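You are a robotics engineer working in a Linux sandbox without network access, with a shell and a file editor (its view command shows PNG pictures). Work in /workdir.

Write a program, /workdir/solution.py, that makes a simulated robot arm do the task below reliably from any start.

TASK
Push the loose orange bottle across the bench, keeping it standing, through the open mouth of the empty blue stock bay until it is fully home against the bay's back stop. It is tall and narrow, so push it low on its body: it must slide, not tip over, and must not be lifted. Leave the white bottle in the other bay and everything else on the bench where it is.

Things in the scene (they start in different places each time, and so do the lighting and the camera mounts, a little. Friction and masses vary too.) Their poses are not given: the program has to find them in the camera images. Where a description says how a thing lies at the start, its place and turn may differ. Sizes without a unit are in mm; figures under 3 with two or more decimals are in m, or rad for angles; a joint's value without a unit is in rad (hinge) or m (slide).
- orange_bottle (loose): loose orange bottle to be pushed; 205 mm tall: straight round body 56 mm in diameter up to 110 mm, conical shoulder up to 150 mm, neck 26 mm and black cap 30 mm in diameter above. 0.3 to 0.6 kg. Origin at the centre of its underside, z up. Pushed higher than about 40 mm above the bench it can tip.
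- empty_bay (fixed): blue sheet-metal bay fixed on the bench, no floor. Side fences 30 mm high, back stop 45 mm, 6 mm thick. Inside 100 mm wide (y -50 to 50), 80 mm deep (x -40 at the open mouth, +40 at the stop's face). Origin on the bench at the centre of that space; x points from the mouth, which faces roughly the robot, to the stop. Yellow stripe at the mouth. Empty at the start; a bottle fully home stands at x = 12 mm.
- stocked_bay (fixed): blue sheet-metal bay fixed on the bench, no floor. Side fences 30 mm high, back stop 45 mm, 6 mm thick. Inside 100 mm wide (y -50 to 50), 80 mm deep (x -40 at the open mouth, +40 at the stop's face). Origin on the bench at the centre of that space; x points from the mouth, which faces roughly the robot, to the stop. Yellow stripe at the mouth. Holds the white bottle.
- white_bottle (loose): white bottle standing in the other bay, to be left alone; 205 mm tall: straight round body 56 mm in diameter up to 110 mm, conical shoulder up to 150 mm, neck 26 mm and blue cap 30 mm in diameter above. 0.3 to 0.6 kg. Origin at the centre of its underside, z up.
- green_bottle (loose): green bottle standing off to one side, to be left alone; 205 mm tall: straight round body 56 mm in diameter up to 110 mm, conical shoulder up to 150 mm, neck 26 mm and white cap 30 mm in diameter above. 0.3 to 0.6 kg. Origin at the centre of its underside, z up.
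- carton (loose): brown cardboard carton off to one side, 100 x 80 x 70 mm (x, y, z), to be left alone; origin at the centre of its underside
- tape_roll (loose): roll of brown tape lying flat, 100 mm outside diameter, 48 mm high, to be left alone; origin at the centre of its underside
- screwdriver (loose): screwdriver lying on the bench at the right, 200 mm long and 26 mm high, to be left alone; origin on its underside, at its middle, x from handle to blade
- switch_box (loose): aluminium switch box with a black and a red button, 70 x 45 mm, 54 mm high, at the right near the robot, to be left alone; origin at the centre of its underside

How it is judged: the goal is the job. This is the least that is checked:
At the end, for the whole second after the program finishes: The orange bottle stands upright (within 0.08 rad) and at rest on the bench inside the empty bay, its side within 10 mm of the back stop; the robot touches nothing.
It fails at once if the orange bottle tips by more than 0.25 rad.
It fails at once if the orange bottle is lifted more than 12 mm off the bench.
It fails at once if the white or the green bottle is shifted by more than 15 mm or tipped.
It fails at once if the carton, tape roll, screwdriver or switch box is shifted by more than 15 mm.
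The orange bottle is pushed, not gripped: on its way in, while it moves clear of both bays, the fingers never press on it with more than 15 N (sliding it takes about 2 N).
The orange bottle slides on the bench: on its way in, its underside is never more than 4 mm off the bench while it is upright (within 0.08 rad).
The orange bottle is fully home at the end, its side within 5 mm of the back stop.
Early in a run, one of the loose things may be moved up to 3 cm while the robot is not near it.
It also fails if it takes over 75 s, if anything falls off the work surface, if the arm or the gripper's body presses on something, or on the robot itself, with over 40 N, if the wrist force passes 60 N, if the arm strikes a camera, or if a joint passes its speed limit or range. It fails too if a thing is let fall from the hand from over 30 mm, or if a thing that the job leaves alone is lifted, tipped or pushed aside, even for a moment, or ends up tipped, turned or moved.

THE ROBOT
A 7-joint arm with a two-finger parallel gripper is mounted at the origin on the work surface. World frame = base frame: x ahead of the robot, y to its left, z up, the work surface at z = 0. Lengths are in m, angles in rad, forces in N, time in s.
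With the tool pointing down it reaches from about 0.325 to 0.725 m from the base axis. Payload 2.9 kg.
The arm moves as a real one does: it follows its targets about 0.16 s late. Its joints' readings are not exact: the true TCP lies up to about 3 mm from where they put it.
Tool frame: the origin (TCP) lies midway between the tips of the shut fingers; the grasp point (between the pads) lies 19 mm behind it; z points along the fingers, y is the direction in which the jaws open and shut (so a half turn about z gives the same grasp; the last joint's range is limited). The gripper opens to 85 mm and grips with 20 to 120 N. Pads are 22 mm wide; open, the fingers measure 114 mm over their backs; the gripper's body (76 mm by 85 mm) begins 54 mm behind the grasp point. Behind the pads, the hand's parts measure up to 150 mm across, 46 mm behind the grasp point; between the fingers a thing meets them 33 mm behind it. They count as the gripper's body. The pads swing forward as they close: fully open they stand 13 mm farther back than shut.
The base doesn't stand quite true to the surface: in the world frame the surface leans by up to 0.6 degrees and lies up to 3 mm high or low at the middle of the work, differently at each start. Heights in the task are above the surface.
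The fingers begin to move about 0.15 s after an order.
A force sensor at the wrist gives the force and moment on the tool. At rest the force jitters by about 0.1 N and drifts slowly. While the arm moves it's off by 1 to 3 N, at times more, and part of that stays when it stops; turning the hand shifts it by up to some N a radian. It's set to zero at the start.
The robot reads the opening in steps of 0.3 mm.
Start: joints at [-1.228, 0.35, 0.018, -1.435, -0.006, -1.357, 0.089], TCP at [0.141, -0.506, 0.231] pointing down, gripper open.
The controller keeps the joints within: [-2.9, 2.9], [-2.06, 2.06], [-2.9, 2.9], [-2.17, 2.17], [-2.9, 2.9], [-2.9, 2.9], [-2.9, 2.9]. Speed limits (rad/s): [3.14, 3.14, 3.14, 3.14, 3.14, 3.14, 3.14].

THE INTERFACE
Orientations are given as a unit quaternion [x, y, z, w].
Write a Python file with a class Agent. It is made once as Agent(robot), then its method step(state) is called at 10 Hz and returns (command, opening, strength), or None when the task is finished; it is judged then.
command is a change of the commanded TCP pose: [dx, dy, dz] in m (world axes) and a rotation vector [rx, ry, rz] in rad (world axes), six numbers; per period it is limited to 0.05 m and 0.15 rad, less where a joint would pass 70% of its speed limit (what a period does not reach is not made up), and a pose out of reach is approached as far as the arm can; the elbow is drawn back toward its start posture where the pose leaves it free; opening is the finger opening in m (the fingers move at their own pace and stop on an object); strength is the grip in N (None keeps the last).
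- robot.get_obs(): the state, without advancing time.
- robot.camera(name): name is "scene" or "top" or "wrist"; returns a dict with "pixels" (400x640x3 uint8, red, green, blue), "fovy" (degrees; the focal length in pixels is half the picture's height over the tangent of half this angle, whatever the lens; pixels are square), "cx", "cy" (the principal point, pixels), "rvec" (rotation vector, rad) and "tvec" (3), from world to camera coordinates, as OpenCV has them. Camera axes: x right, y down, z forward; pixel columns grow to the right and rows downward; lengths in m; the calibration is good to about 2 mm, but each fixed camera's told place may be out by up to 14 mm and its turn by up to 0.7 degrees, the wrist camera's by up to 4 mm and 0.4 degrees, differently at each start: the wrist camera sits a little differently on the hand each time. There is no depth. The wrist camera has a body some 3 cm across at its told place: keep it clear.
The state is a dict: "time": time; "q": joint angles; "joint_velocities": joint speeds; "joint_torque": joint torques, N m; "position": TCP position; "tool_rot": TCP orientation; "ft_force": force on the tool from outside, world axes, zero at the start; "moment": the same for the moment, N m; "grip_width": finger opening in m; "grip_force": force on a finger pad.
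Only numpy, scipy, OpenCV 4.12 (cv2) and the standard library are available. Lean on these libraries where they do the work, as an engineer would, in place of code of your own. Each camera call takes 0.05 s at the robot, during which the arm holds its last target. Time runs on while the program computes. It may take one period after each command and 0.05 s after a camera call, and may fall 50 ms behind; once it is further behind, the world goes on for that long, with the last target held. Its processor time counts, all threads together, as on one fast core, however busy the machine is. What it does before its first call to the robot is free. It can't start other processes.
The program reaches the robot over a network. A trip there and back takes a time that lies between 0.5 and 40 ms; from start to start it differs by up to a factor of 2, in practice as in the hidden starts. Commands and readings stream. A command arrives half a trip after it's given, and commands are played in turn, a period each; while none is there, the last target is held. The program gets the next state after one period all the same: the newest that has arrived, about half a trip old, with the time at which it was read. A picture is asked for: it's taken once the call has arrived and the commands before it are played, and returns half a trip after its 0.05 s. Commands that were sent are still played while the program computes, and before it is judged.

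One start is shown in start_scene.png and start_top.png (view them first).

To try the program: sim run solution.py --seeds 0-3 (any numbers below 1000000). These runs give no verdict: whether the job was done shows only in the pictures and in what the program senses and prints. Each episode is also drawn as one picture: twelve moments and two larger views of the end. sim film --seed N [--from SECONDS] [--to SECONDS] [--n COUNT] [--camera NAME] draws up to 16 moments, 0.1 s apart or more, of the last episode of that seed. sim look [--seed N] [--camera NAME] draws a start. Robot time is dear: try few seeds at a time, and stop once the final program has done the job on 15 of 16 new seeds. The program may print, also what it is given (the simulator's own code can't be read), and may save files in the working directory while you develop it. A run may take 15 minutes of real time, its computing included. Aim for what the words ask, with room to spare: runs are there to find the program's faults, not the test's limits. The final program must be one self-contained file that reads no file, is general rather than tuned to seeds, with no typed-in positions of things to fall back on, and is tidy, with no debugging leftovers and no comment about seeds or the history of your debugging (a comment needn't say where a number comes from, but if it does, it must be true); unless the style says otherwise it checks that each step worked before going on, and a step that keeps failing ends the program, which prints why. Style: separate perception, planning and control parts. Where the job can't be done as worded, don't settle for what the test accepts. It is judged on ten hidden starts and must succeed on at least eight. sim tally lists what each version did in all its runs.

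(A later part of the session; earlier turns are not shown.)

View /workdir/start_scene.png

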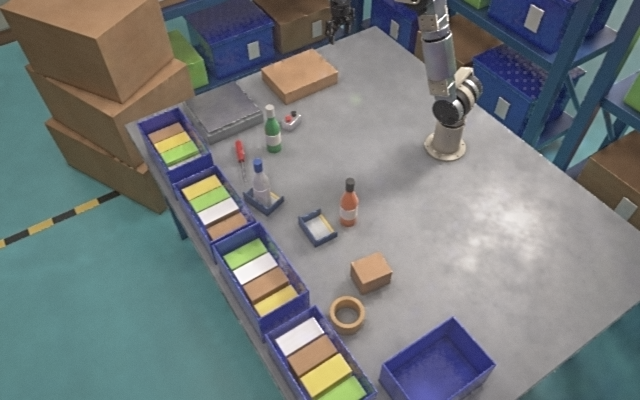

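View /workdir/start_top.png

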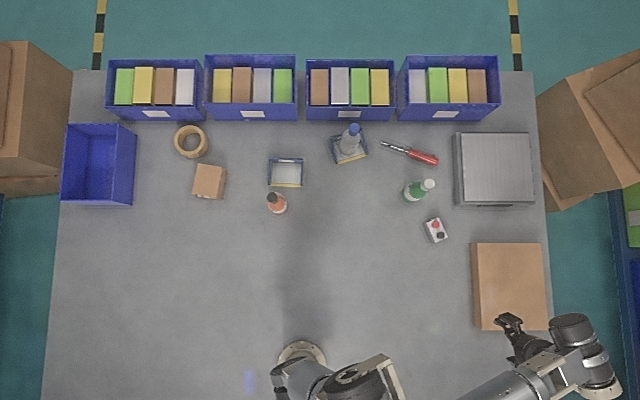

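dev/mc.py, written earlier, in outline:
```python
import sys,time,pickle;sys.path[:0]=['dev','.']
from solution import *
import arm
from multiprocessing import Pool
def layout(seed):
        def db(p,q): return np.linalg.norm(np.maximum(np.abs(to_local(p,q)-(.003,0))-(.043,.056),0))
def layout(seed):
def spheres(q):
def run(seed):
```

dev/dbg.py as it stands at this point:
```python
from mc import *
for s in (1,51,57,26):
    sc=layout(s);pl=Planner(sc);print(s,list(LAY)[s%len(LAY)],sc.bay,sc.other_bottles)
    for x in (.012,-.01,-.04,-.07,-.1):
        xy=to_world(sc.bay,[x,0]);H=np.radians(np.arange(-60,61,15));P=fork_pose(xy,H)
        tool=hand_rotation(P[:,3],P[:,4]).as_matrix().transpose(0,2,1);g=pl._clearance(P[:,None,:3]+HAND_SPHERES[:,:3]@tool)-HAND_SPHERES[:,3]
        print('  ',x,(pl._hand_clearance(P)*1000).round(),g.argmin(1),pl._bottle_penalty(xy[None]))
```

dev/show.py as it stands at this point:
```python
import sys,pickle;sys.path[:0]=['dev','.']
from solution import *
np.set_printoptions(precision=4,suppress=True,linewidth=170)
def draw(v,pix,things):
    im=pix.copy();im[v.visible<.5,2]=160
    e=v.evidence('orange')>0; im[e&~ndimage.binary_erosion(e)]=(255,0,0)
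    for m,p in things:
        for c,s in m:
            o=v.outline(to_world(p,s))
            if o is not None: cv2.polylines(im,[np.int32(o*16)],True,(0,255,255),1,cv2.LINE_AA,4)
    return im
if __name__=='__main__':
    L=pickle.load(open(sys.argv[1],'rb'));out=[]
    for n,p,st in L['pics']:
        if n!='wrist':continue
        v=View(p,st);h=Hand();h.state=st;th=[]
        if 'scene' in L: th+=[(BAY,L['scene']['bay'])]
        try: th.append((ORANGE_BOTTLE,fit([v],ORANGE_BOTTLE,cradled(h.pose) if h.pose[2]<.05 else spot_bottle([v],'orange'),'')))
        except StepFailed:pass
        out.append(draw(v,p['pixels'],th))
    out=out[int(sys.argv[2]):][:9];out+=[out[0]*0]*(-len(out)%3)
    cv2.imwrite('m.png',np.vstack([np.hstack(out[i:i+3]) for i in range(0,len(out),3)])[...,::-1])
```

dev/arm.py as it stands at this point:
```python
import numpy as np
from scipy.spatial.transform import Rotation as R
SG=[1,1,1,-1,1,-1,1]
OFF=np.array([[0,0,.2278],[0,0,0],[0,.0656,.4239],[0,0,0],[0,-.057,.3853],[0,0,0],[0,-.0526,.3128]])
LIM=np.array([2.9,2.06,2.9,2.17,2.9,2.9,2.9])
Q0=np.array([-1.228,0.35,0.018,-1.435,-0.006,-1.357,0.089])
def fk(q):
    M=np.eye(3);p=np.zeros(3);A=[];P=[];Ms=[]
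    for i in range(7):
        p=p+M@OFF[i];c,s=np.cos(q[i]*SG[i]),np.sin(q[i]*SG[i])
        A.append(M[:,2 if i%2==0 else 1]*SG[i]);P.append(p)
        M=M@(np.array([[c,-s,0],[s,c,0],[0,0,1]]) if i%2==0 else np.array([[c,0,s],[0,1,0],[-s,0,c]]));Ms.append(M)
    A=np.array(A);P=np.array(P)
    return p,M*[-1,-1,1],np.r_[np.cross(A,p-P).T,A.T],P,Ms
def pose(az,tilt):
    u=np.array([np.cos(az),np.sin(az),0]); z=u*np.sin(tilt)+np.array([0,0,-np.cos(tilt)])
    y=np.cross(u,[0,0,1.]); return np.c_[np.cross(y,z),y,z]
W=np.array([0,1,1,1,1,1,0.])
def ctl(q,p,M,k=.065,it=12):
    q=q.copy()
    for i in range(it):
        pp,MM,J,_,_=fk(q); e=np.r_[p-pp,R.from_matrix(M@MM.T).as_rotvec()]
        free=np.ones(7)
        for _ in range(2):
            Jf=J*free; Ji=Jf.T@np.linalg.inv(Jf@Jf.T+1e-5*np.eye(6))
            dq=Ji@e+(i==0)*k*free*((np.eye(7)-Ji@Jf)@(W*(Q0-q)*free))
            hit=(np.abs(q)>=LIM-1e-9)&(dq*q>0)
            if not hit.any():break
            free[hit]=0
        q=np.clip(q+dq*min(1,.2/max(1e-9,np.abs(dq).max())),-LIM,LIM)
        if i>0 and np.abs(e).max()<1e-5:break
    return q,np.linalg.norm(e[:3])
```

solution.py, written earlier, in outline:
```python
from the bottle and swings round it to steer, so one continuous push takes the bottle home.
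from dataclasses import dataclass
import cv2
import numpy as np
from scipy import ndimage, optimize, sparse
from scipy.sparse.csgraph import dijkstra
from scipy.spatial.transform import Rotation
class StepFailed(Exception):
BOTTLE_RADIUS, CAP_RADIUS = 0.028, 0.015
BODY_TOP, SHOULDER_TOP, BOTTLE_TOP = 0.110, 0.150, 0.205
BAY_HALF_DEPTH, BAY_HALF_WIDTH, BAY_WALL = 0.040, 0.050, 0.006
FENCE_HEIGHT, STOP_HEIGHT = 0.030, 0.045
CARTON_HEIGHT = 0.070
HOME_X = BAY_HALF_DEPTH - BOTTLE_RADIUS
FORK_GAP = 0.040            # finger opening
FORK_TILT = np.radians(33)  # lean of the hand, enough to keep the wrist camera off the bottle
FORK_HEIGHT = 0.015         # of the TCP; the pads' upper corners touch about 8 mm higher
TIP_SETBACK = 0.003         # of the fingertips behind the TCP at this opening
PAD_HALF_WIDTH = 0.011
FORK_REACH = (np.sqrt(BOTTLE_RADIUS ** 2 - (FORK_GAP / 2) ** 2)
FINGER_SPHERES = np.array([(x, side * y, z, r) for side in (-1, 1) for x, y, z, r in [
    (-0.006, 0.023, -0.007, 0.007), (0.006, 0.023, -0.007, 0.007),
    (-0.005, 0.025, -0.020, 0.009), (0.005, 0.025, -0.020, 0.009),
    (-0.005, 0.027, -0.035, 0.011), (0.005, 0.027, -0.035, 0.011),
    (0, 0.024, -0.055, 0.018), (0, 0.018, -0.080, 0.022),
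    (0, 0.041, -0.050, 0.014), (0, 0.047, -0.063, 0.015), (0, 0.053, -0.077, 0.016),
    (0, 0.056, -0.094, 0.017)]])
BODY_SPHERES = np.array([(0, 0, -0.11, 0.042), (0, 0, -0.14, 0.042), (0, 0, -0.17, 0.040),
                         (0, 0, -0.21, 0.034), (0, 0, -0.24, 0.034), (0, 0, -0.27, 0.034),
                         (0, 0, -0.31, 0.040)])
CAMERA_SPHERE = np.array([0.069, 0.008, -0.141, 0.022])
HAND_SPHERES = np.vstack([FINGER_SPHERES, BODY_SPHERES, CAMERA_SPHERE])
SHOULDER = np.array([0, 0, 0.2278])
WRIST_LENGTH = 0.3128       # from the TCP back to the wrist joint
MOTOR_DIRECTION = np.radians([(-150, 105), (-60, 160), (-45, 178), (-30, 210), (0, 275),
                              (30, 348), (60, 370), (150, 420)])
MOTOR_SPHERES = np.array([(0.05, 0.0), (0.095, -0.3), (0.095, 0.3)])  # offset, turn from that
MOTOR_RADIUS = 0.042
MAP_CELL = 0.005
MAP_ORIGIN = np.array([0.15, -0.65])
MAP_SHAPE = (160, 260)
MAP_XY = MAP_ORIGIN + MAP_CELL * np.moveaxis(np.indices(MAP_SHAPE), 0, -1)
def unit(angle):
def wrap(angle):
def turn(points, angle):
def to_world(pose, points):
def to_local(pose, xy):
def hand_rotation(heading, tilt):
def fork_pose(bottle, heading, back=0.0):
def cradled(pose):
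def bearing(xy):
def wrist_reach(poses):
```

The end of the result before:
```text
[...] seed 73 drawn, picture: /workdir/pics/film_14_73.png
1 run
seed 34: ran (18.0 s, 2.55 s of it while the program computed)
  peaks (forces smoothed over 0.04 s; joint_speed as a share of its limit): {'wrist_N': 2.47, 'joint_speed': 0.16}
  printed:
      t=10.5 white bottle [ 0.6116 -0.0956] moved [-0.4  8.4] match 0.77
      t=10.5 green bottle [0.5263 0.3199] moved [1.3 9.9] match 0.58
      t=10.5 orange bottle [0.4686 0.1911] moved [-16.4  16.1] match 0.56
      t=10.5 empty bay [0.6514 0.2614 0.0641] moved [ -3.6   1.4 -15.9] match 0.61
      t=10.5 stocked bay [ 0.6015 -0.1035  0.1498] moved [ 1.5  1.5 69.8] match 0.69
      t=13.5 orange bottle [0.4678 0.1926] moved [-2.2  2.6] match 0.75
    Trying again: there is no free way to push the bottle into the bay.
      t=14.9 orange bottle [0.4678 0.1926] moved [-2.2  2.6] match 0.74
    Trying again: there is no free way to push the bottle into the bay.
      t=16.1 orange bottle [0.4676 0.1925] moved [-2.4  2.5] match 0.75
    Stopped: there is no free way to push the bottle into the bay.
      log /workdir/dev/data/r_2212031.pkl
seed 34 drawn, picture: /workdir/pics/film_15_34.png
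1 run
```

```bash
cd /workdir; cat > dev/dbg.py <<'E'
from mc import *
out=[]
for f in sys.argv[1:]:
    L=pickle.load(open(f,'rb'));sc=Scene(**L['scene']);pl=Planner(sc);print(f,sc.bay,sc.other_bottles)
    for x in (.012,-.01,-.025,-.04,-.055,-.07,-.1):
        xy=to_world(sc.bay,[x,0]);H=np.radians(np.arange(-60,61,15));P=fork_pose(xy,H)
        tool=hand_rotation(P[:,3],P[:,4]).as_matrix().transpose(0,2,1);g=pl._clearance(P[:,None,:3]+HAND_SPHERES[:,:3]@tool)-HAND_SPHERES[:,3]
        print('  ',x,(pl._hand_clearance(P)*1000).round(),g.argmin(1),pl._bottle_penalty(xy[None]))
    P=L['pics'];k=2 if sc.bay[1]<0 else 4
    out.append(np.vstack([cv2.resize(pic(sc,L.get('route')),(640,373)),P[k][1]['pixels'][...,::-1]]))
cv2.imwrite('m.png',np.hstack(out))
E
python3 dev/dbg.py dev/data/r_2211359.pkl dev/data/r_2211703.pkl dev/data/r_2212031.pkl; python3 - <<'E'
import sys;sys.path[:0]=['dev','.']
from show import *
L=pickle.load(open('dev/data/r_2211359.pkl','rb'));h=Hand()
for st in L['states']:
    if 27<st['time']<30.5: h.state=st;print('%.1f'%st['time'],h.pose,st['q'].round(2),st['ft_force'].round(1),(st['cmd'][0][:3]*1000).round(1),round(st['cmd'][0][5],3))
E
```

View /workdir/m.png

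```text
dev/data/r_2211359.pkl [ 0.663  0.203 -0.269] [array([ 0.7  , -0.165]), array([ 0.533, -0.331])]
   0.012 [-5. -3.  4. 10.  5. -1. -8. -8. -5.] [ 2  2  4 24 16 14 14 14 14] [11.93]
   -0.01 [-5. -2. -4. -1. -0. -3. -7. -7. -5.] [ 2  2 24 24 10 14 14 14 14] [0.58]
   -0.025 [-7. -6. -6. -7. -8. -7. -8. -8. -5.] [22 19 24  7 10 10 14 14 14] [0.53]
   -0.04 [-15. -11. -11. -14. -16. -14.   3.  -7.  -6.] [21 19  7  9  9  9 15 14 14] [0.653]
   -0.055 [-19. -15. -18. -19. -16. -16.   1.   6.  -4.] [18 18  6  6  9  9  9 14 14] [0.123]
   -0.07 [-19. -19. -19. -19. -19. -16.   0.  17.   8.] [18  6  6  6  6  9  8  1 16] [2.95]
   -0.1 [-19. -19. -19. -19. -17. -11.   0.   9.  18.] [6 6 6 6 6 9 1 1 1] [inf]
dev/data/r_2211703.pkl [ 0.651 -0.235  0.288] [array([0.655, 0.064]), array([0.509, 0.399])]
   0.012 [-6. -6. -6. -4.  3.  8.  4. -2. -6.] [ 2  2  2  2  4 24 24 14 14] [13.12]
   -0.01 [ -6. -10.  -5.  -3.  -4.  -1.  -5.  -4.  -7.] [ 2  2  2 22 22 24 24 24 14] [1.103]
   -0.025 [ -7.  -6.  -6.  -8. -11.  -9.  -8.  -9.  -8.] [ 2  2  2 21 21 19 19  7  9] [0.857]
   -0.04 [ -6.  -6.   4. -12. -16. -16. -11. -11. -16.] [ 2  2  3 21 21 21 19  7  6] [0.417]
   -0.055 [ -3.   6.   6. -11. -16. -19. -19. -15. -19.] [ 2  2 20 21 21 18 18 18  6] [0.194]
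   -0.07 [  9.  19.   8.  -9. -16. -19. -19. -19. -19.] [ 2 13 20 21 21 18 18 18  6] [5.135]
   -0.1 [ 22.  16.   7.  -4. -16. -19. -19. -19. -19.] [13 13 13 21 21 18 18 18  6] [inf]
dev/data/r_2212031.pkl [0.651 0.261 0.064] [array([ 0.612, -0.096]), array([0.526, 0.32 ])]
   0.012 [ -7.  -6. -35. -34.  -5.   2.  -1.  -6.  -7.] [ 2 25 27 27 25 11 14 14 14] [13.357]
   -0.01 [-15. -26. -41. -35. -13. -13.  -2.  -7.  -9.] [23 25 25 25 11 11 14 14 14] [0.681]
   -0.025 [-18. -39. -43. -36. -18. -18.   2.  -7. -10.] [23 25 25 25 11 11 10 14 14] [0.373]
   -0.04 [-30. -43. -43. -35. -18. -18.   3.   3.  -7.] [24 24 24 24 11 11 10 15 14] [0.544]
   -0.055 [-43. -43. -43. -33. -18. -17.   4.  16.   6.] [24 24 24 24 11 10 10 15 15] [0.265]
   -0.07 [-43. -43. -43. -26. -18. -11.   9.  27.  19.] [24 24 24 24 11 10  9  8 15] [0.071]
   -0.1 [-43. -38. -23. -17. -10.   7.  20.  29.  38.] [24 24  7 10  8  8  1  1  1] [5.784]
27.0 [0.5641 0.1177 0.0159 1.7871 0.5758] [-0.23  0.76  0.32 -1.46  0.39 -1.1  -1.97] [-0.  -0.9 -0.6] [-2.3  3.2  0. ] -0.036
27.1 [0.5617 0.1217 0.016  1.7647 0.5758] [-0.22  0.75  0.32 -1.48  0.41 -1.08 -1.96] [ 0.2 -1.1 -0.4] [-2.1  2.7  0. ] -0.043
27.2 [0.5593 0.1252 0.0159 1.7353 0.5759] [-0.21  0.73  0.31 -1.51  0.42 -1.05 -1.94] [ 0.9 -1.3 -0.4] [-1.9  2.4  0. ] -0.047
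27.3 [0.557  0.1284 0.016  1.699  0.5759] [-0.21  0.72  0.3  -1.53  0.45 -1.02 -1.93] [ 0.1 -1.1  0.1] [-1.7  2.1  0. ] -0.051
27.4 [0.5548 0.1312 0.016  1.6569 0.5759] [-0.2   0.7   0.29 -1.56  0.47 -0.99 -1.91] [-0.4 -1.5  0.4] [-1.6  1.8  0. ] -0.053
27.5 [0.5529 0.1336 0.016  1.6103 0.5759] [-0.2   0.69  0.28 -1.59  0.49 -0.95 -1.89] [-0.1 -1.2  0.3] [-1.5  1.5  0. ] -0.054
27.6 [0.5512 0.1357 0.0161 1.5604 0.5759] [-0.19  0.67  0.27 -1.62  0.52 -0.92 -1.87] [-0.5 -1.9 -0.4] [-1.4  1.4  0. ] -0.055
27.7 [0.5495 0.1376 0.0161 1.5081 0.576 ] [-0.18  0.65  0.26 -1.65  0.55 -0.88 -1.85] [ 0.1 -1.   0.3] [-1.3  1.4  0. ] -0.056
27.8 [0.548  0.1393 0.0161 1.4543 0.5761] [-0.18  0.63  0.26 -1.68  0.58 -0.84 -1.82] [-0.3 -1.9 -0.2] [-1.1  1.5  0. ] -0.056
27.9 [0.5467 0.1408 0.0162 1.4    0.5762] [-0.17  0.62  0.25 -1.71  0.61 -0.8  -1.8 ] [-0.3 -0.9  0.2] [-0.9  1.8  0. ] -0.055
28.0 [0.5454 0.1423 0.0162 1.3458 0.5761] [-0.16  0.6   0.24 -1.74  0.64 -0.76 -1.78] [ 0.1 -1.  -0.1] [-0.6  2.2  0. ] -0.054
28.1 [0.5443 0.1439 0.0162 1.293  0.5761] [-0.15  0.59  0.23 -1.77  0.66 -0.72 -1.75] [-0.7 -1.1  0.4] [-0.3  2.5  0. ] -0.051
28.2 [0.5435 0.1458 0.0163 1.2406 0.5761] [-0.14  0.57  0.22 -1.8   0.69 -0.68 -1.73] [-0.7 -1.5  0.3] [-0.1  2.8  0. ] -0.049
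28.3 [0.5429 0.1479 0.0163 1.1884 0.576 ] [-0.12  0.56  0.21 -1.82  0.72 -0.64 -1.7 ] [-1.1 -1.4 -0.1] [0.1 3.  0. ] -0.048
28.4 [0.5425 0.1504 0.0163 1.1371 0.576 ] [-0.11  0.55  0.21 -1.84  0.74 -0.6  -1.67] [-0.7 -1.1  0.2] [0.1 3.  0. ] -0.048
28.5 [0.5424 0.1532 0.0163 1.0867 0.576 ] [-0.09  0.53  0.2  -1.86  0.76 -0.56 -1.64] [-0.6 -1.2 -0.2] [0.  2.8 0. ] -0.049
28.6 [0.5423 0.1561 0.0162 1.0366 0.5759] [-0.07  0.52  0.19 -1.88  0.79 -0.53 -1.6 ] [-0.5 -1.  -0.5] [-0.   2.6  0. ] -0.051
28.7 [0.5424 0.159  0.0163 0.986  0.576 ] [-0.05  0.51  0.18 -1.9   0.81 -0.49 -1.56] [-0.  -1.5 -0.2] [-0.   2.4  0. ] -0.053
28.8 [0.5423 0.1618 0.0162 0.9341 0.5759] [-0.02  0.51  0.17 -1.91  0.82 -0.45 -1.52] [-0.1 -1.1  0.2] [0.1 2.3 0. ] -0.053
28.9 [0.542  0.1646 0.0162 0.8813 0.5757] [ 0.    0.5   0.16 -1.93  0.84 -0.41 -1.48] [-1.1 -0.7 -0.2] [0.5 2.2 0. ] -0.053
29.0 [0.5416 0.1673 0.0162 0.8287 0.5752] [ 0.03  0.49  0.15 -1.94  0.86 -0.38 -1.43] [-0.5 -1.1 -0.1] [1.1 2.3 0. ] -0.051
29.1 [0.5417 0.1698 0.0161 0.777  0.5748] [ 0.07  0.48  0.13 -1.95  0.87 -0.34 -1.38] [-0.8 -1.4  0.1] [2.  2.5 0. ] -0.046
29.2 [0.5422 0.1721 0.0161 0.7277 0.5743] [ 0.11  0.48  0.11 -1.96  0.88 -0.3  -1.33] [-1.7 -1.8  1.1] [2.9 2.6 0. ] -0.037
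29.3 [0.5433 0.1747 0.016  0.6797 0.5741] [ 0.15  0.48  0.09 -1.97  0.88 -0.27 -1.27] [-1.6 -1.2  0. ] [3.1 2.2 0. ] -0.023
29.4 [0.5448 0.1791 0.0172 0.63   0.5765] [ 0.19  0.48  0.06 -1.97  0.88 -0.24 -1.2 ] [-0.5 -1.4 -1.2] [ 2.   1.3 -0. ] -0.01
29.5 [0.5445 0.1851 0.0177 0.5959 0.5772] [ 0.24  0.48  0.04 -1.97  0.88 -0.23 -1.15] [-0.6 -1.5  0.2] [0.5 0.3 0. ] -0.003
29.6 [0.5454 0.1902 0.0178 0.5797 0.5773] [ 0.27  0.49  0.02 -1.96  0.87 -0.22 -1.11] [-0.4 -1.2 -0.4] [-0.5 -0.3  0. ] 0.0
29.7 [0.5473 0.1916 0.0177 0.5776 0.5781] [ 0.29  0.49  0.01 -1.96  0.87 -0.21 -1.1 ] [-2.7  0.8  1.4] [-1.6 -1.   0. ] 0.0
29.8 [0.5506 0.1887 0.0176 0.5687 0.5785] [ 0.29  0.49  0.   -1.95  0.86 -0.21 -1.08] [-1.5  0.4  1.4] [-2.1 -1.3  0. ] 0.0
29.9 [0.5517 0.1865 0.0172 0.5649 0.5781] [ 0.29  0.5   0.   -1.95  0.85 -0.2  -1.07] [-2.3  1.3  0.4] [-2.1 -1.3  0. ] 0.0
30.0 [0.5541 0.1822 0.0174 0.5603 0.58  ] [ 0.28  0.5   0.   -1.95  0.85 -0.2  -1.07] [-0.3  0.   0.5] [-2.1 -1.3  0. ] 0.0
30.1 [0.5518 0.1796 0.0149 0.5558 0.5757] [ 0.27  0.5   0.01 -1.96  0.84 -0.19 -1.07] [-0.1 -0.2 -0.1] [-2.1 -1.3  0. ] 0.0
30.2 [0.5487 0.1778 0.0136 0.5546 0.573 ] [ 0.26  0.49  0.02 -1.97  0.84 -0.19 -1.07] [-0.5  0.5 -0.2] [-2.1 -1.3  0. ] 0.0
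30.3 [0.5465 0.1763 0.0141 0.5554 0.5735] [ 0.25  0.49  0.03 -1.98  0.84 -0.19 -1.08] [-0.2 -0.2  0. ] [-2.1 -1.3  0. ] 0.0
30.4 [0.5444 0.175  0.0148 0.5573 0.5742] [ 0.24  0.48  0.04 -1.99  0.84 -0.18 -1.08] [-0.3  0.2  0.1] [-1.6 -1.   0. ] 0.0
```

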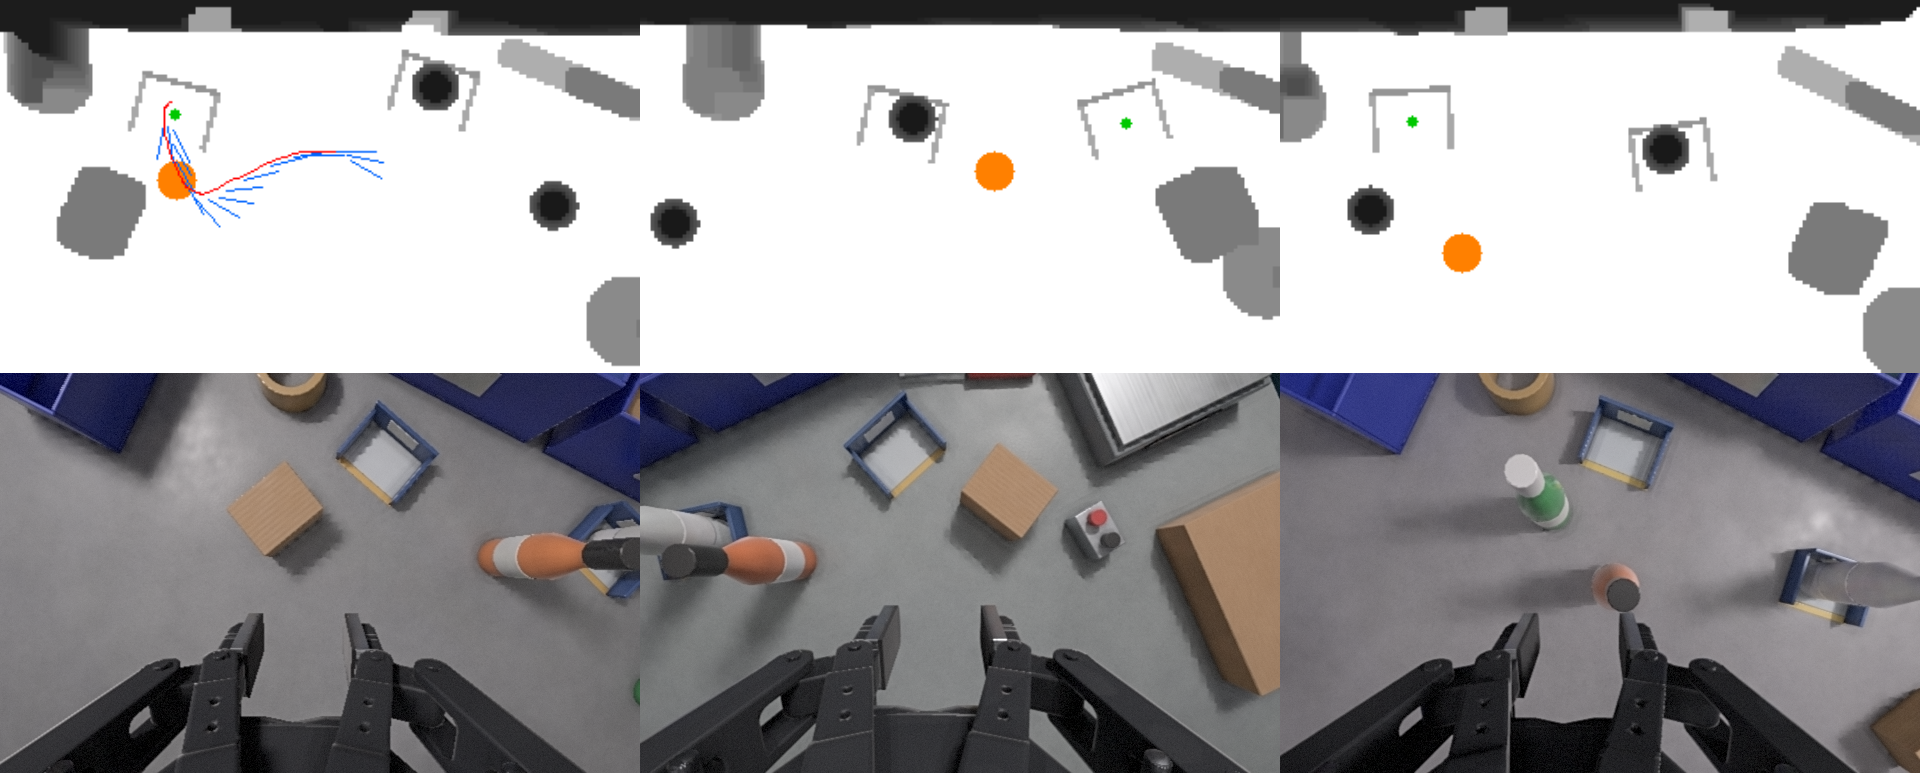

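```bash
cd /workdir; cat > dev/t6.py <<'E'
from show import *
import arm,glob
for f in sys.argv[1:]:
    L=pickle.load(open(f,'rb'));S=L['states'];p,M,*_=arm.fk(arm.Q0);C=[];rows=[]
    for st in S[:-1]: p=p+st['cmd'][0][:3];C.append(p)
    C=np.array(C);fine=ndimage.zoom(C,(10,1),order=1)
    E=[]
    for i,st in enumerate(S[:-1]):
        if st['position'][2]<.03 and i>10:
            d=st['position']-fine[10*i-45:10*i];k=np.linalg.norm(d,axis=1).argmin();E.append((st['time'],np.linalg.norm(d[k])*1000,np.abs(st['joint_velocities']).max(),st['q'][5],st['q'][3],*(S[i+1]['q']-S[i-1]['q'])[[0,2,4,5]]*5))
    E=np.array(E);print(f,np.percentile(E[:,1],[50,90,100]))
    pk=[i for i in range(1,len(E)-1) if E[i,1]>5 and E[i,1]>=E[max(i-4,0):i+5,1].max()]
    for i in pk:print('   ',E[i].round(2))
E
python3 dev/t6.py dev/data/r_220[89]* dev/data/r_2210058.pkl dev/data/r_2211359.pkl
cat > dev/t7.py <<'E'
from show import *
import solution
COLOURS['brown']=(31,11,.17);CART=[('brown',box((-.05,.05),(-.04,.04),(0,.07)))];out=[]
for f in sys.argv[1:]:
    L=pickle.load(open(f,'rb'));P=L['pics'];F=[View(p[1]) for p in P[:2]];W=[View(p[1],p[2]) for p in P[2:5]];sc=perceive(W,F);V=W+F
    H=carve_clutter(V);m=(H>0)&(MAP_XY[...,0]<.62)&(np.abs(MAP_XY[...,1])<.47)&(sc.clutter==.07);lab,n=ndimage.label(m);m=lab==1+np.argmax(np.bincount(lab[m])[1:])
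    c,sz,a=cv2.minAreaRect(np.float32(MAP_XY[m]));a=np.radians(a)+(np.pi/2 if sz[1]>sz[0] else 0)
    p=fit(V,CART,np.r_[c,a],'');mm=np.sum([v.match(CART,p) for v in V],0);print(p,sz,mm[0]/mm[1])
    i,j=((p[:2]-MAP_ORIGIN)/MAP_CELL).astype(int);im=cv2.resize(cv2.applyColorMap(np.uint8(H[i-20:i+20,j-20:j+20]*1500),cv2.COLORMAP_JET),None,fx=8,fy=8,interpolation=0)
    q=to_world(p,[(-.05,-.04),(.05,-.04),(.05,.04),(-.05,.04)]);q=((q-MAP_ORIGIN)/MAP_CELL-(i-20,j-20)+.5)*8
    cv2.polylines(im,[np.int32(q[:,::-1])],True,(255,255,255));out.append(im[::-1,::-1])
cv2.imwrite('m.png',np.hstack(out))
E
python3 dev/t7.py dev/data/r_220[89]* dev/data/r_2210058.pkl dev/data/r_2211359.pkl dev/data/r_2211703.pkl
```

View /workdir/m.png

```text
dev/data/r_2208087.pkl [ 0.7387  3.8533 11.6318]
    [20.29  5.45  0.15 -1.79 -0.6  -0.01 -0.    0.    0.07]
    [33.67 11.63  0.41  0.02 -2.05 -0.35  0.41  0.14 -0.16]
dev/data/r_2209219.pkl [ 0.9256  4.1505 10.4284]
    [20.42  5.28  0.14 -1.77 -0.75  0.01 -0.02  0.02  0.07]
    [26.4   5.88  1.49 -0.16 -2.17  0.29 -0.37  1.27  0.39]
    [44.78 10.43  0.72 -0.22 -2.05  0.42 -0.43 -0.08 -0.27]
dev/data/r_2210058.pkl [0.5816 2.658  6.7222]
    [31.32  6.72  0.52 -0.13 -2.17 -0.25  0.1  -0.06 -0.21]
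dev/data/r_2211359.pkl [ 0.8854  3.0947 12.3036]
    [29.71 12.3   0.22 -0.21 -1.96  0.09 -0.08 -0.06  0.05]
[ 0.4695 -0.3594  2.6377] (0.10956734418869019, 0.11180341243743896) 0.8912363170658233
[ 0.5009 -0.3454  1.9907] (0.1029609814286232, 0.10590270161628723) 0.7138878458823211
[0.5246 0.3585 0.5818] (0.11082641780376434, 0.08551660925149918) 0.8726860233930704
[0.5244 0.3043 2.7107] (0.09145043045282364, 0.11379582434892654) 0.872905246009704
[ 0.52   -0.3381  0.4546] (0.11180339008569717, 0.10956736654043198) 0.8860992651549418
```

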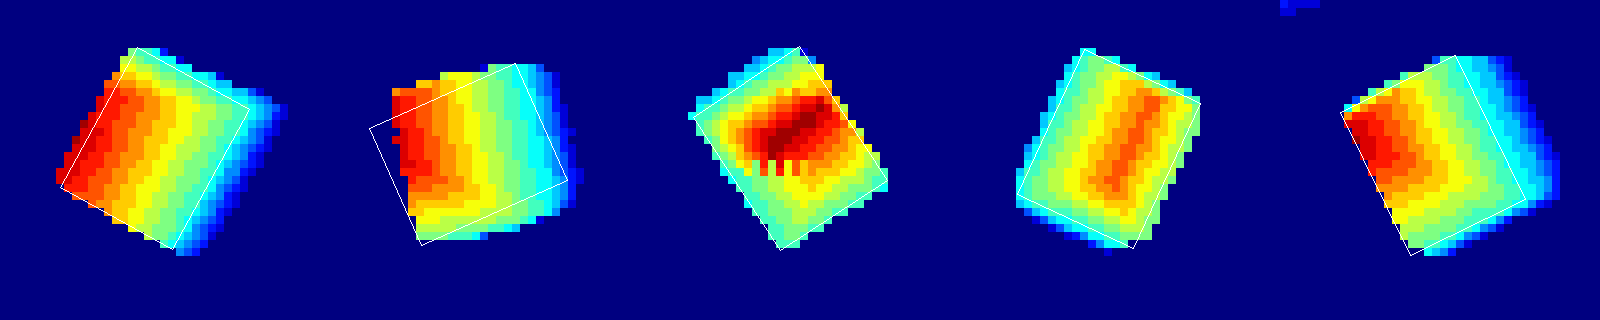

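```bash
cd /workdir; cat > dev/t8.py <<'E'
from show import *
import arm
np.set_printoptions(precision=3,suppress=True,linewidth=200)
for f,a,b in (('r_2208087',32,35.5),('r_2211359',28.7,30)):
    S=pickle.load(open(f'dev/data/{f}.pkl','rb'))['states'];q=arm.Q0.copy();p,M,*_=arm.fk(q);H=[]
    for i,st in enumerate(S[:-1]):
        c=st['cmd'][0];p=p+c[:3];M=Rotation.from_rotvec(c[3:]).as_matrix()@M;q,e=arm.ctl(q,p,M);H.append((p,q))
        if a<st['time']<b:
            pr=.7*H[-3][0]+.3*H[-4][0];qr=.7*H[-3][1]+.3*H[-4][1]
            print('%.1f'%st['time'],((st['position']-pr)*1000).round(1),st['q'],(st['q']-S[i-1]['q']),(st['q']-qr))
E
python3 dev/t8.py
```

```text
32.1 [2.9 1.7 1.3] [ 0.3    0.695 -0.574 -2.055 -0.83  -0.048  1.596] [-0.007  0.003 -0.017 -0.009  0.005  0.049 -0.056] [ 0.003 -0.002  0.01   0.01  -0.025 -0.03   0.067]
32.2 [2.8 1.5 1.3] [ 0.289  0.696 -0.584 -2.064 -0.821 -0.001  1.53 ] [-0.012  0.    -0.011 -0.009  0.009  0.047 -0.066] [ 0.008  0.001  0.004  0.01  -0.024 -0.029  0.071]
32.3 [ 2.2  0.9 -0.1] [ 0.269  0.696 -0.586 -2.072 -0.811  0.041  1.457] [-0.019 -0.    -0.002 -0.008  0.01   0.042 -0.073] [ 0.015  0.009 -0.004  0.01  -0.022 -0.025  0.072]
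32.4 [ 0.5 -1.5 -0.4] [ 0.24   0.69  -0.58  -2.079 -0.806  0.074  1.37 ] [-0.029 -0.006  0.007 -0.006  0.005  0.033 -0.088] [ 0.021  0.014 -0.016  0.01  -0.024 -0.02   0.059]
32.5 [-1.  -2.3 -0.9] [ 0.203  0.678 -0.558 -2.082 -0.796  0.095  1.293] [-0.037 -0.012  0.022 -0.004  0.01   0.021 -0.076] [ 0.026  0.017 -0.023  0.008 -0.019 -0.017  0.053]
32.6 [-2.4 -3.  -1.2] [ 0.16   0.664 -0.527 -2.083 -0.786  0.107  1.222] [-0.043 -0.014  0.031 -0.001  0.01   0.011 -0.071] [ 0.029  0.017 -0.028  0.006 -0.014 -0.012  0.046]
32.7 [-4.5 -2.9 -2.3] [ 0.115  0.649 -0.489 -2.083 -0.775  0.111  1.158] [-0.045 -0.014  0.038 -0.     0.011  0.004 -0.064] [ 0.029  0.017 -0.031  0.001 -0.011 -0.007  0.039]
32.8 [-6.9 -2.3 -3.9] [ 0.069  0.636 -0.448 -2.083 -0.764  0.111  1.1  ] [-0.046 -0.013  0.041  0.     0.011 -0.    -0.058] [ 0.028  0.016 -0.032 -0.004 -0.007 -0.002  0.033]
32.9 [-7.  -2.3 -4.1] [ 0.021  0.623 -0.404 -2.077 -0.753  0.107  1.045] [-0.047 -0.012  0.044  0.005  0.011 -0.004 -0.055] [ 0.027  0.015 -0.032 -0.005 -0.003  0.002  0.027]
33.0 [-7.1 -2.4 -4.3] [-0.028  0.611 -0.357 -2.071 -0.74   0.1    0.99 ] [-0.049 -0.012  0.047  0.006  0.013 -0.007 -0.055] [ 0.028  0.014 -0.032 -0.005  0.006  0.002  0.021]
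33.1 [-7.2 -2.2 -4.7] [-0.081  0.599 -0.306 -2.067 -0.731  0.093  0.938] [-0.053 -0.012  0.051  0.005  0.008 -0.008 -0.051] [ 0.031  0.014 -0.034 -0.004  0.016  0.001  0.019]
33.2 [-7. -2. -5.] [-0.142  0.586 -0.248 -2.064 -0.731  0.085  0.888] [-0.061 -0.013  0.058  0.003  0.    -0.007 -0.05 ] [ 0.035  0.014 -0.038 -0.003  0.025  0.     0.019]
33.3 [-7.2 -2.  -5.6] [-0.212  0.573 -0.18  -2.063 -0.733  0.078  0.836] [-0.07  -0.014  0.067  0.001 -0.002 -0.008 -0.052] [ 0.041  0.015 -0.042 -0.001  0.039  0.     0.018]
33.4 [-7.2 -2.4 -5.9] [-0.291  0.56  -0.104 -2.063 -0.744  0.068  0.781] [-0.078 -0.013  0.076 -0.    -0.011 -0.01  -0.054] [ 0.046  0.015 -0.048  0.001  0.047  0.     0.013]
33.5 [-7.8 -3.5 -6.2] [-0.372  0.549 -0.026 -2.063 -0.754  0.056  0.727] [-0.081 -0.01   0.079  0.    -0.01  -0.012 -0.054] [ 0.045  0.013 -0.05   0.001  0.052  0.002  0.005]
33.6 [-9.5 -6.4 -6.3] [-0.442  0.543  0.044 -2.06  -0.756  0.041  0.674] [-0.071 -0.006  0.069  0.003 -0.002 -0.015 -0.054] [ 0.032  0.01  -0.044 -0.001  0.049  0.004 -0.007]
33.7 [-11.   -8.5  -6.3] [-0.489  0.543  0.093 -2.053 -0.75   0.025  0.639] [-0.046 -0.001  0.049  0.007  0.007 -0.016 -0.035] [ 0.017  0.008 -0.035 -0.004  0.038  0.004 -0.005]
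33.8 [-11.4  -8.9  -5.4] [-0.513  0.543  0.126 -2.042 -0.728  0.009  0.602] [-0.025  0.     0.033  0.01   0.021 -0.015 -0.037] [ 0.005  0.004 -0.024 -0.007  0.032  0.003 -0.01 ]
33.9 [-10.3  -9.3  -2.7] [-0.524  0.543  0.145 -2.029 -0.701 -0.004  0.569] [-0.011 -0.     0.019  0.013  0.027 -0.013 -0.033] [-0.003 -0.001 -0.016 -0.008  0.029  0.003 -0.013]
34.0 [-9.1 -9.4 -1.6] [-0.527  0.545  0.155 -2.018 -0.671 -0.014  0.538] [-0.003  0.002  0.01   0.012  0.03  -0.01  -0.031] [-0.006 -0.002 -0.012 -0.006  0.028  0.002 -0.015]
34.1 [-7.9 -9.2 -1.4] [-0.527  0.547  0.161 -2.009 -0.641 -0.021  0.508] [-0.     0.002  0.006  0.009  0.03  -0.008 -0.03 ] [-0.008 -0.002 -0.009 -0.004  0.028 -0.001 -0.016]
34.2 [-6.6 -9.1 -1.1] [-0.527  0.548  0.164 -2.003 -0.611 -0.027  0.477] [ 0.001  0.001  0.003  0.006  0.03  -0.005 -0.032] [-0.008 -0.001 -0.007 -0.001  0.029 -0.002 -0.021]
34.3 [-5.5 -8.8 -0.4] [-0.523  0.548  0.164 -1.998 -0.582 -0.03   0.447] [ 0.004  0.    -0.     0.005  0.029 -0.004 -0.03 ] [-0.006 -0.001 -0.008  0.001  0.029 -0.003 -0.023]
34.4 [-4.7 -7.7 -0.2] [-0.519  0.548  0.163 -1.994 -0.554 -0.034  0.419] [ 0.004  0.    -0.     0.004  0.028 -0.004 -0.028] [-0.004 -0.001 -0.008  0.002  0.03  -0.003 -0.025]
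34.6 [-1.2 -2.2  0.4] [-0.511  0.548  0.168 -1.988 -0.512 -0.038  0.377] [ 0.008 -0.     0.004  0.006  0.042 -0.004 -0.042] [ 0.002 -0.001 -0.003  0.005  0.046 -0.005 -0.042]
34.7 [-1.  -1.2  0.4] [-0.509  0.548  0.168 -1.985 -0.495 -0.04   0.36 ] [ 0.002  0.     0.     0.003  0.017 -0.002 -0.017] [ 0.002 -0.001 -0.003  0.003  0.038 -0.004 -0.035]
34.8 [-0.8 -0.6  0.4] [-0.507  0.549  0.168 -1.981 -0.473 -0.043  0.34 ] [ 0.002  0.001  0.     0.004  0.021 -0.003 -0.02 ] [ 0.003 -0.001 -0.002  0.003  0.034 -0.003 -0.032]
34.9 [-0.6 -0.1  0.3] [-0.505  0.55   0.168 -1.977 -0.451 -0.047  0.318] [ 0.002  0.001 -0.     0.004  0.023 -0.003 -0.022] [ 0.003 -0.001 -0.002  0.003  0.033 -0.003 -0.031]
35.0 [-0.3  0.4  0.3] [-0.502  0.551  0.168 -1.972 -0.428 -0.05   0.297] [ 0.002  0.001 -0.     0.005  0.023 -0.003 -0.022] [ 0.003 -0.001 -0.001  0.003  0.033 -0.003 -0.031]
35.1 [0.1 1.1 0.3] [-0.5    0.552  0.168 -1.967 -0.405 -0.053  0.276] [ 0.002  0.001  0.     0.005  0.022 -0.003 -0.021] [ 0.003 -0.001 -0.     0.003  0.033 -0.003 -0.031]
35.2 [0.3 1.5 0.3] [-0.497  0.553  0.167 -1.963 -0.384 -0.056  0.255] [ 0.003  0.001 -0.001  0.005  0.022 -0.003 -0.021] [ 0.004 -0.001 -0.     0.003  0.033 -0.003 -0.031]
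35.3 [0.2 1.2 0.4] [-0.495  0.555  0.165 -1.958 -0.363 -0.059  0.235] [ 0.003  0.001 -0.002  0.005  0.021 -0.003 -0.02 ] [ 0.004 -0.001 -0.001  0.003  0.033 -0.003 -0.031]
35.4 [-0.   0.9  0.3] [-0.492  0.556  0.163 -1.954 -0.343 -0.062  0.216] [ 0.002  0.001 -0.002  0.005  0.02  -0.003 -0.019] [ 0.004 -0.001 -0.002  0.003  0.033 -0.003 -0.031]
35.5 [-0.1  0.7  0.3] [-0.49   0.557  0.161 -1.949 -0.323 -0.065  0.198] [ 0.002  0.001 -0.002  0.005  0.02  -0.003 -0.018] [ 0.004 -0.001 -0.002  0.003  0.033 -0.003 -0.031]
28.7 [-0.4 -1.6  0.8] [-0.047  0.515  0.184 -1.898  0.806 -0.489 -1.564] [ 0.021 -0.009 -0.008 -0.017  0.02   0.038  0.037] [-0.019  0.003  0.011  0.008 -0.016 -0.023 -0.022]
28.8 [-0.4 -1.5  0.8] [-0.023  0.506  0.175 -1.914  0.824 -0.451 -1.524] [ 0.024 -0.009 -0.009 -0.016  0.019  0.038  0.04 ] [-0.02   0.002  0.011  0.007 -0.015 -0.024 -0.023]
28.9 [-0.7 -1.1  0.8] [ 0.003  0.497  0.164 -1.929  0.842 -0.413 -1.481] [ 0.026 -0.008 -0.011 -0.015  0.017  0.038  0.043] [-0.021  0.002  0.011  0.007 -0.013 -0.026 -0.024]
29.0 [-1.3 -0.7  0.8] [ 0.033  0.49   0.151 -1.943  0.857 -0.376 -1.434] [ 0.03  -0.007 -0.013 -0.014  0.015  0.037  0.047] [-0.022  0.001  0.012  0.007 -0.011 -0.028 -0.028]
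29.1 [-1.6 -0.5  0.7] [ 0.067  0.484  0.135 -1.955  0.868 -0.338 -1.383] [ 0.034 -0.006 -0.016 -0.012  0.012  0.038  0.051] [-0.023  0.     0.012  0.005 -0.007 -0.029 -0.034]
29.2 [-2.  -0.5  0.6] [ 0.106  0.481  0.114 -1.963  0.876 -0.302 -1.328] [ 0.039 -0.004 -0.021 -0.008  0.007  0.036  0.055] [-0.025 -0.001  0.013  0.004 -0.002 -0.029 -0.042]
29.3 [-2.6 -0.3  0.6] [ 0.15   0.48   0.088 -1.967  0.878 -0.27  -1.268] [ 0.044 -0.001 -0.026 -0.004  0.002  0.032  0.06 ] [-0.026 -0.003  0.014  0.001  0.005 -0.027 -0.049]
29.4 [-3.8  1.5  1.8] [ 0.195  0.48   0.062 -1.967  0.878 -0.244 -1.202] [ 0.045 -0.    -0.026 -0.     0.     0.026  0.066] [-0.025 -0.008  0.016 -0.003  0.015 -0.024 -0.048]
29.5 [-7.2  5.1  2.2] [ 0.238  0.482  0.037 -1.966  0.877 -0.226 -1.148] [ 0.043  0.002 -0.024  0.001 -0.001  0.018  0.054] [-0.016 -0.012  0.016 -0.01   0.027 -0.02  -0.048]
29.6 [-8.6  8.7  2.4] [ 0.273  0.486  0.017 -1.961  0.869 -0.216 -1.109] [ 0.035  0.005 -0.02   0.005 -0.007  0.01   0.039] [ 0.    -0.013  0.007 -0.01   0.033 -0.017 -0.043]
29.7 [-7.6  9.5  2.3] [ 0.289  0.491  0.006 -1.956  0.866 -0.211 -1.096] [ 0.015  0.005 -0.011  0.005 -0.003  0.005  0.013] [ 0.011 -0.009 -0.004 -0.006  0.041 -0.016 -0.049]
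29.8 [-4.2  6.7  2.2] [ 0.291  0.495  0.001 -1.952  0.857 -0.205 -1.08 ] [ 0.003  0.004 -0.005  0.004 -0.01   0.006  0.017] [ 0.018 -0.004 -0.015  0.001  0.04  -0.013 -0.041]
29.9 [-1.7  5.3  1.8] [ 0.29   0.496  0.    -1.952  0.851 -0.202 -1.073] [-0.002  0.001 -0.     0.    -0.006  0.003  0.007] [ 0.025  0.001 -0.025  0.007  0.042 -0.014 -0.038]
```

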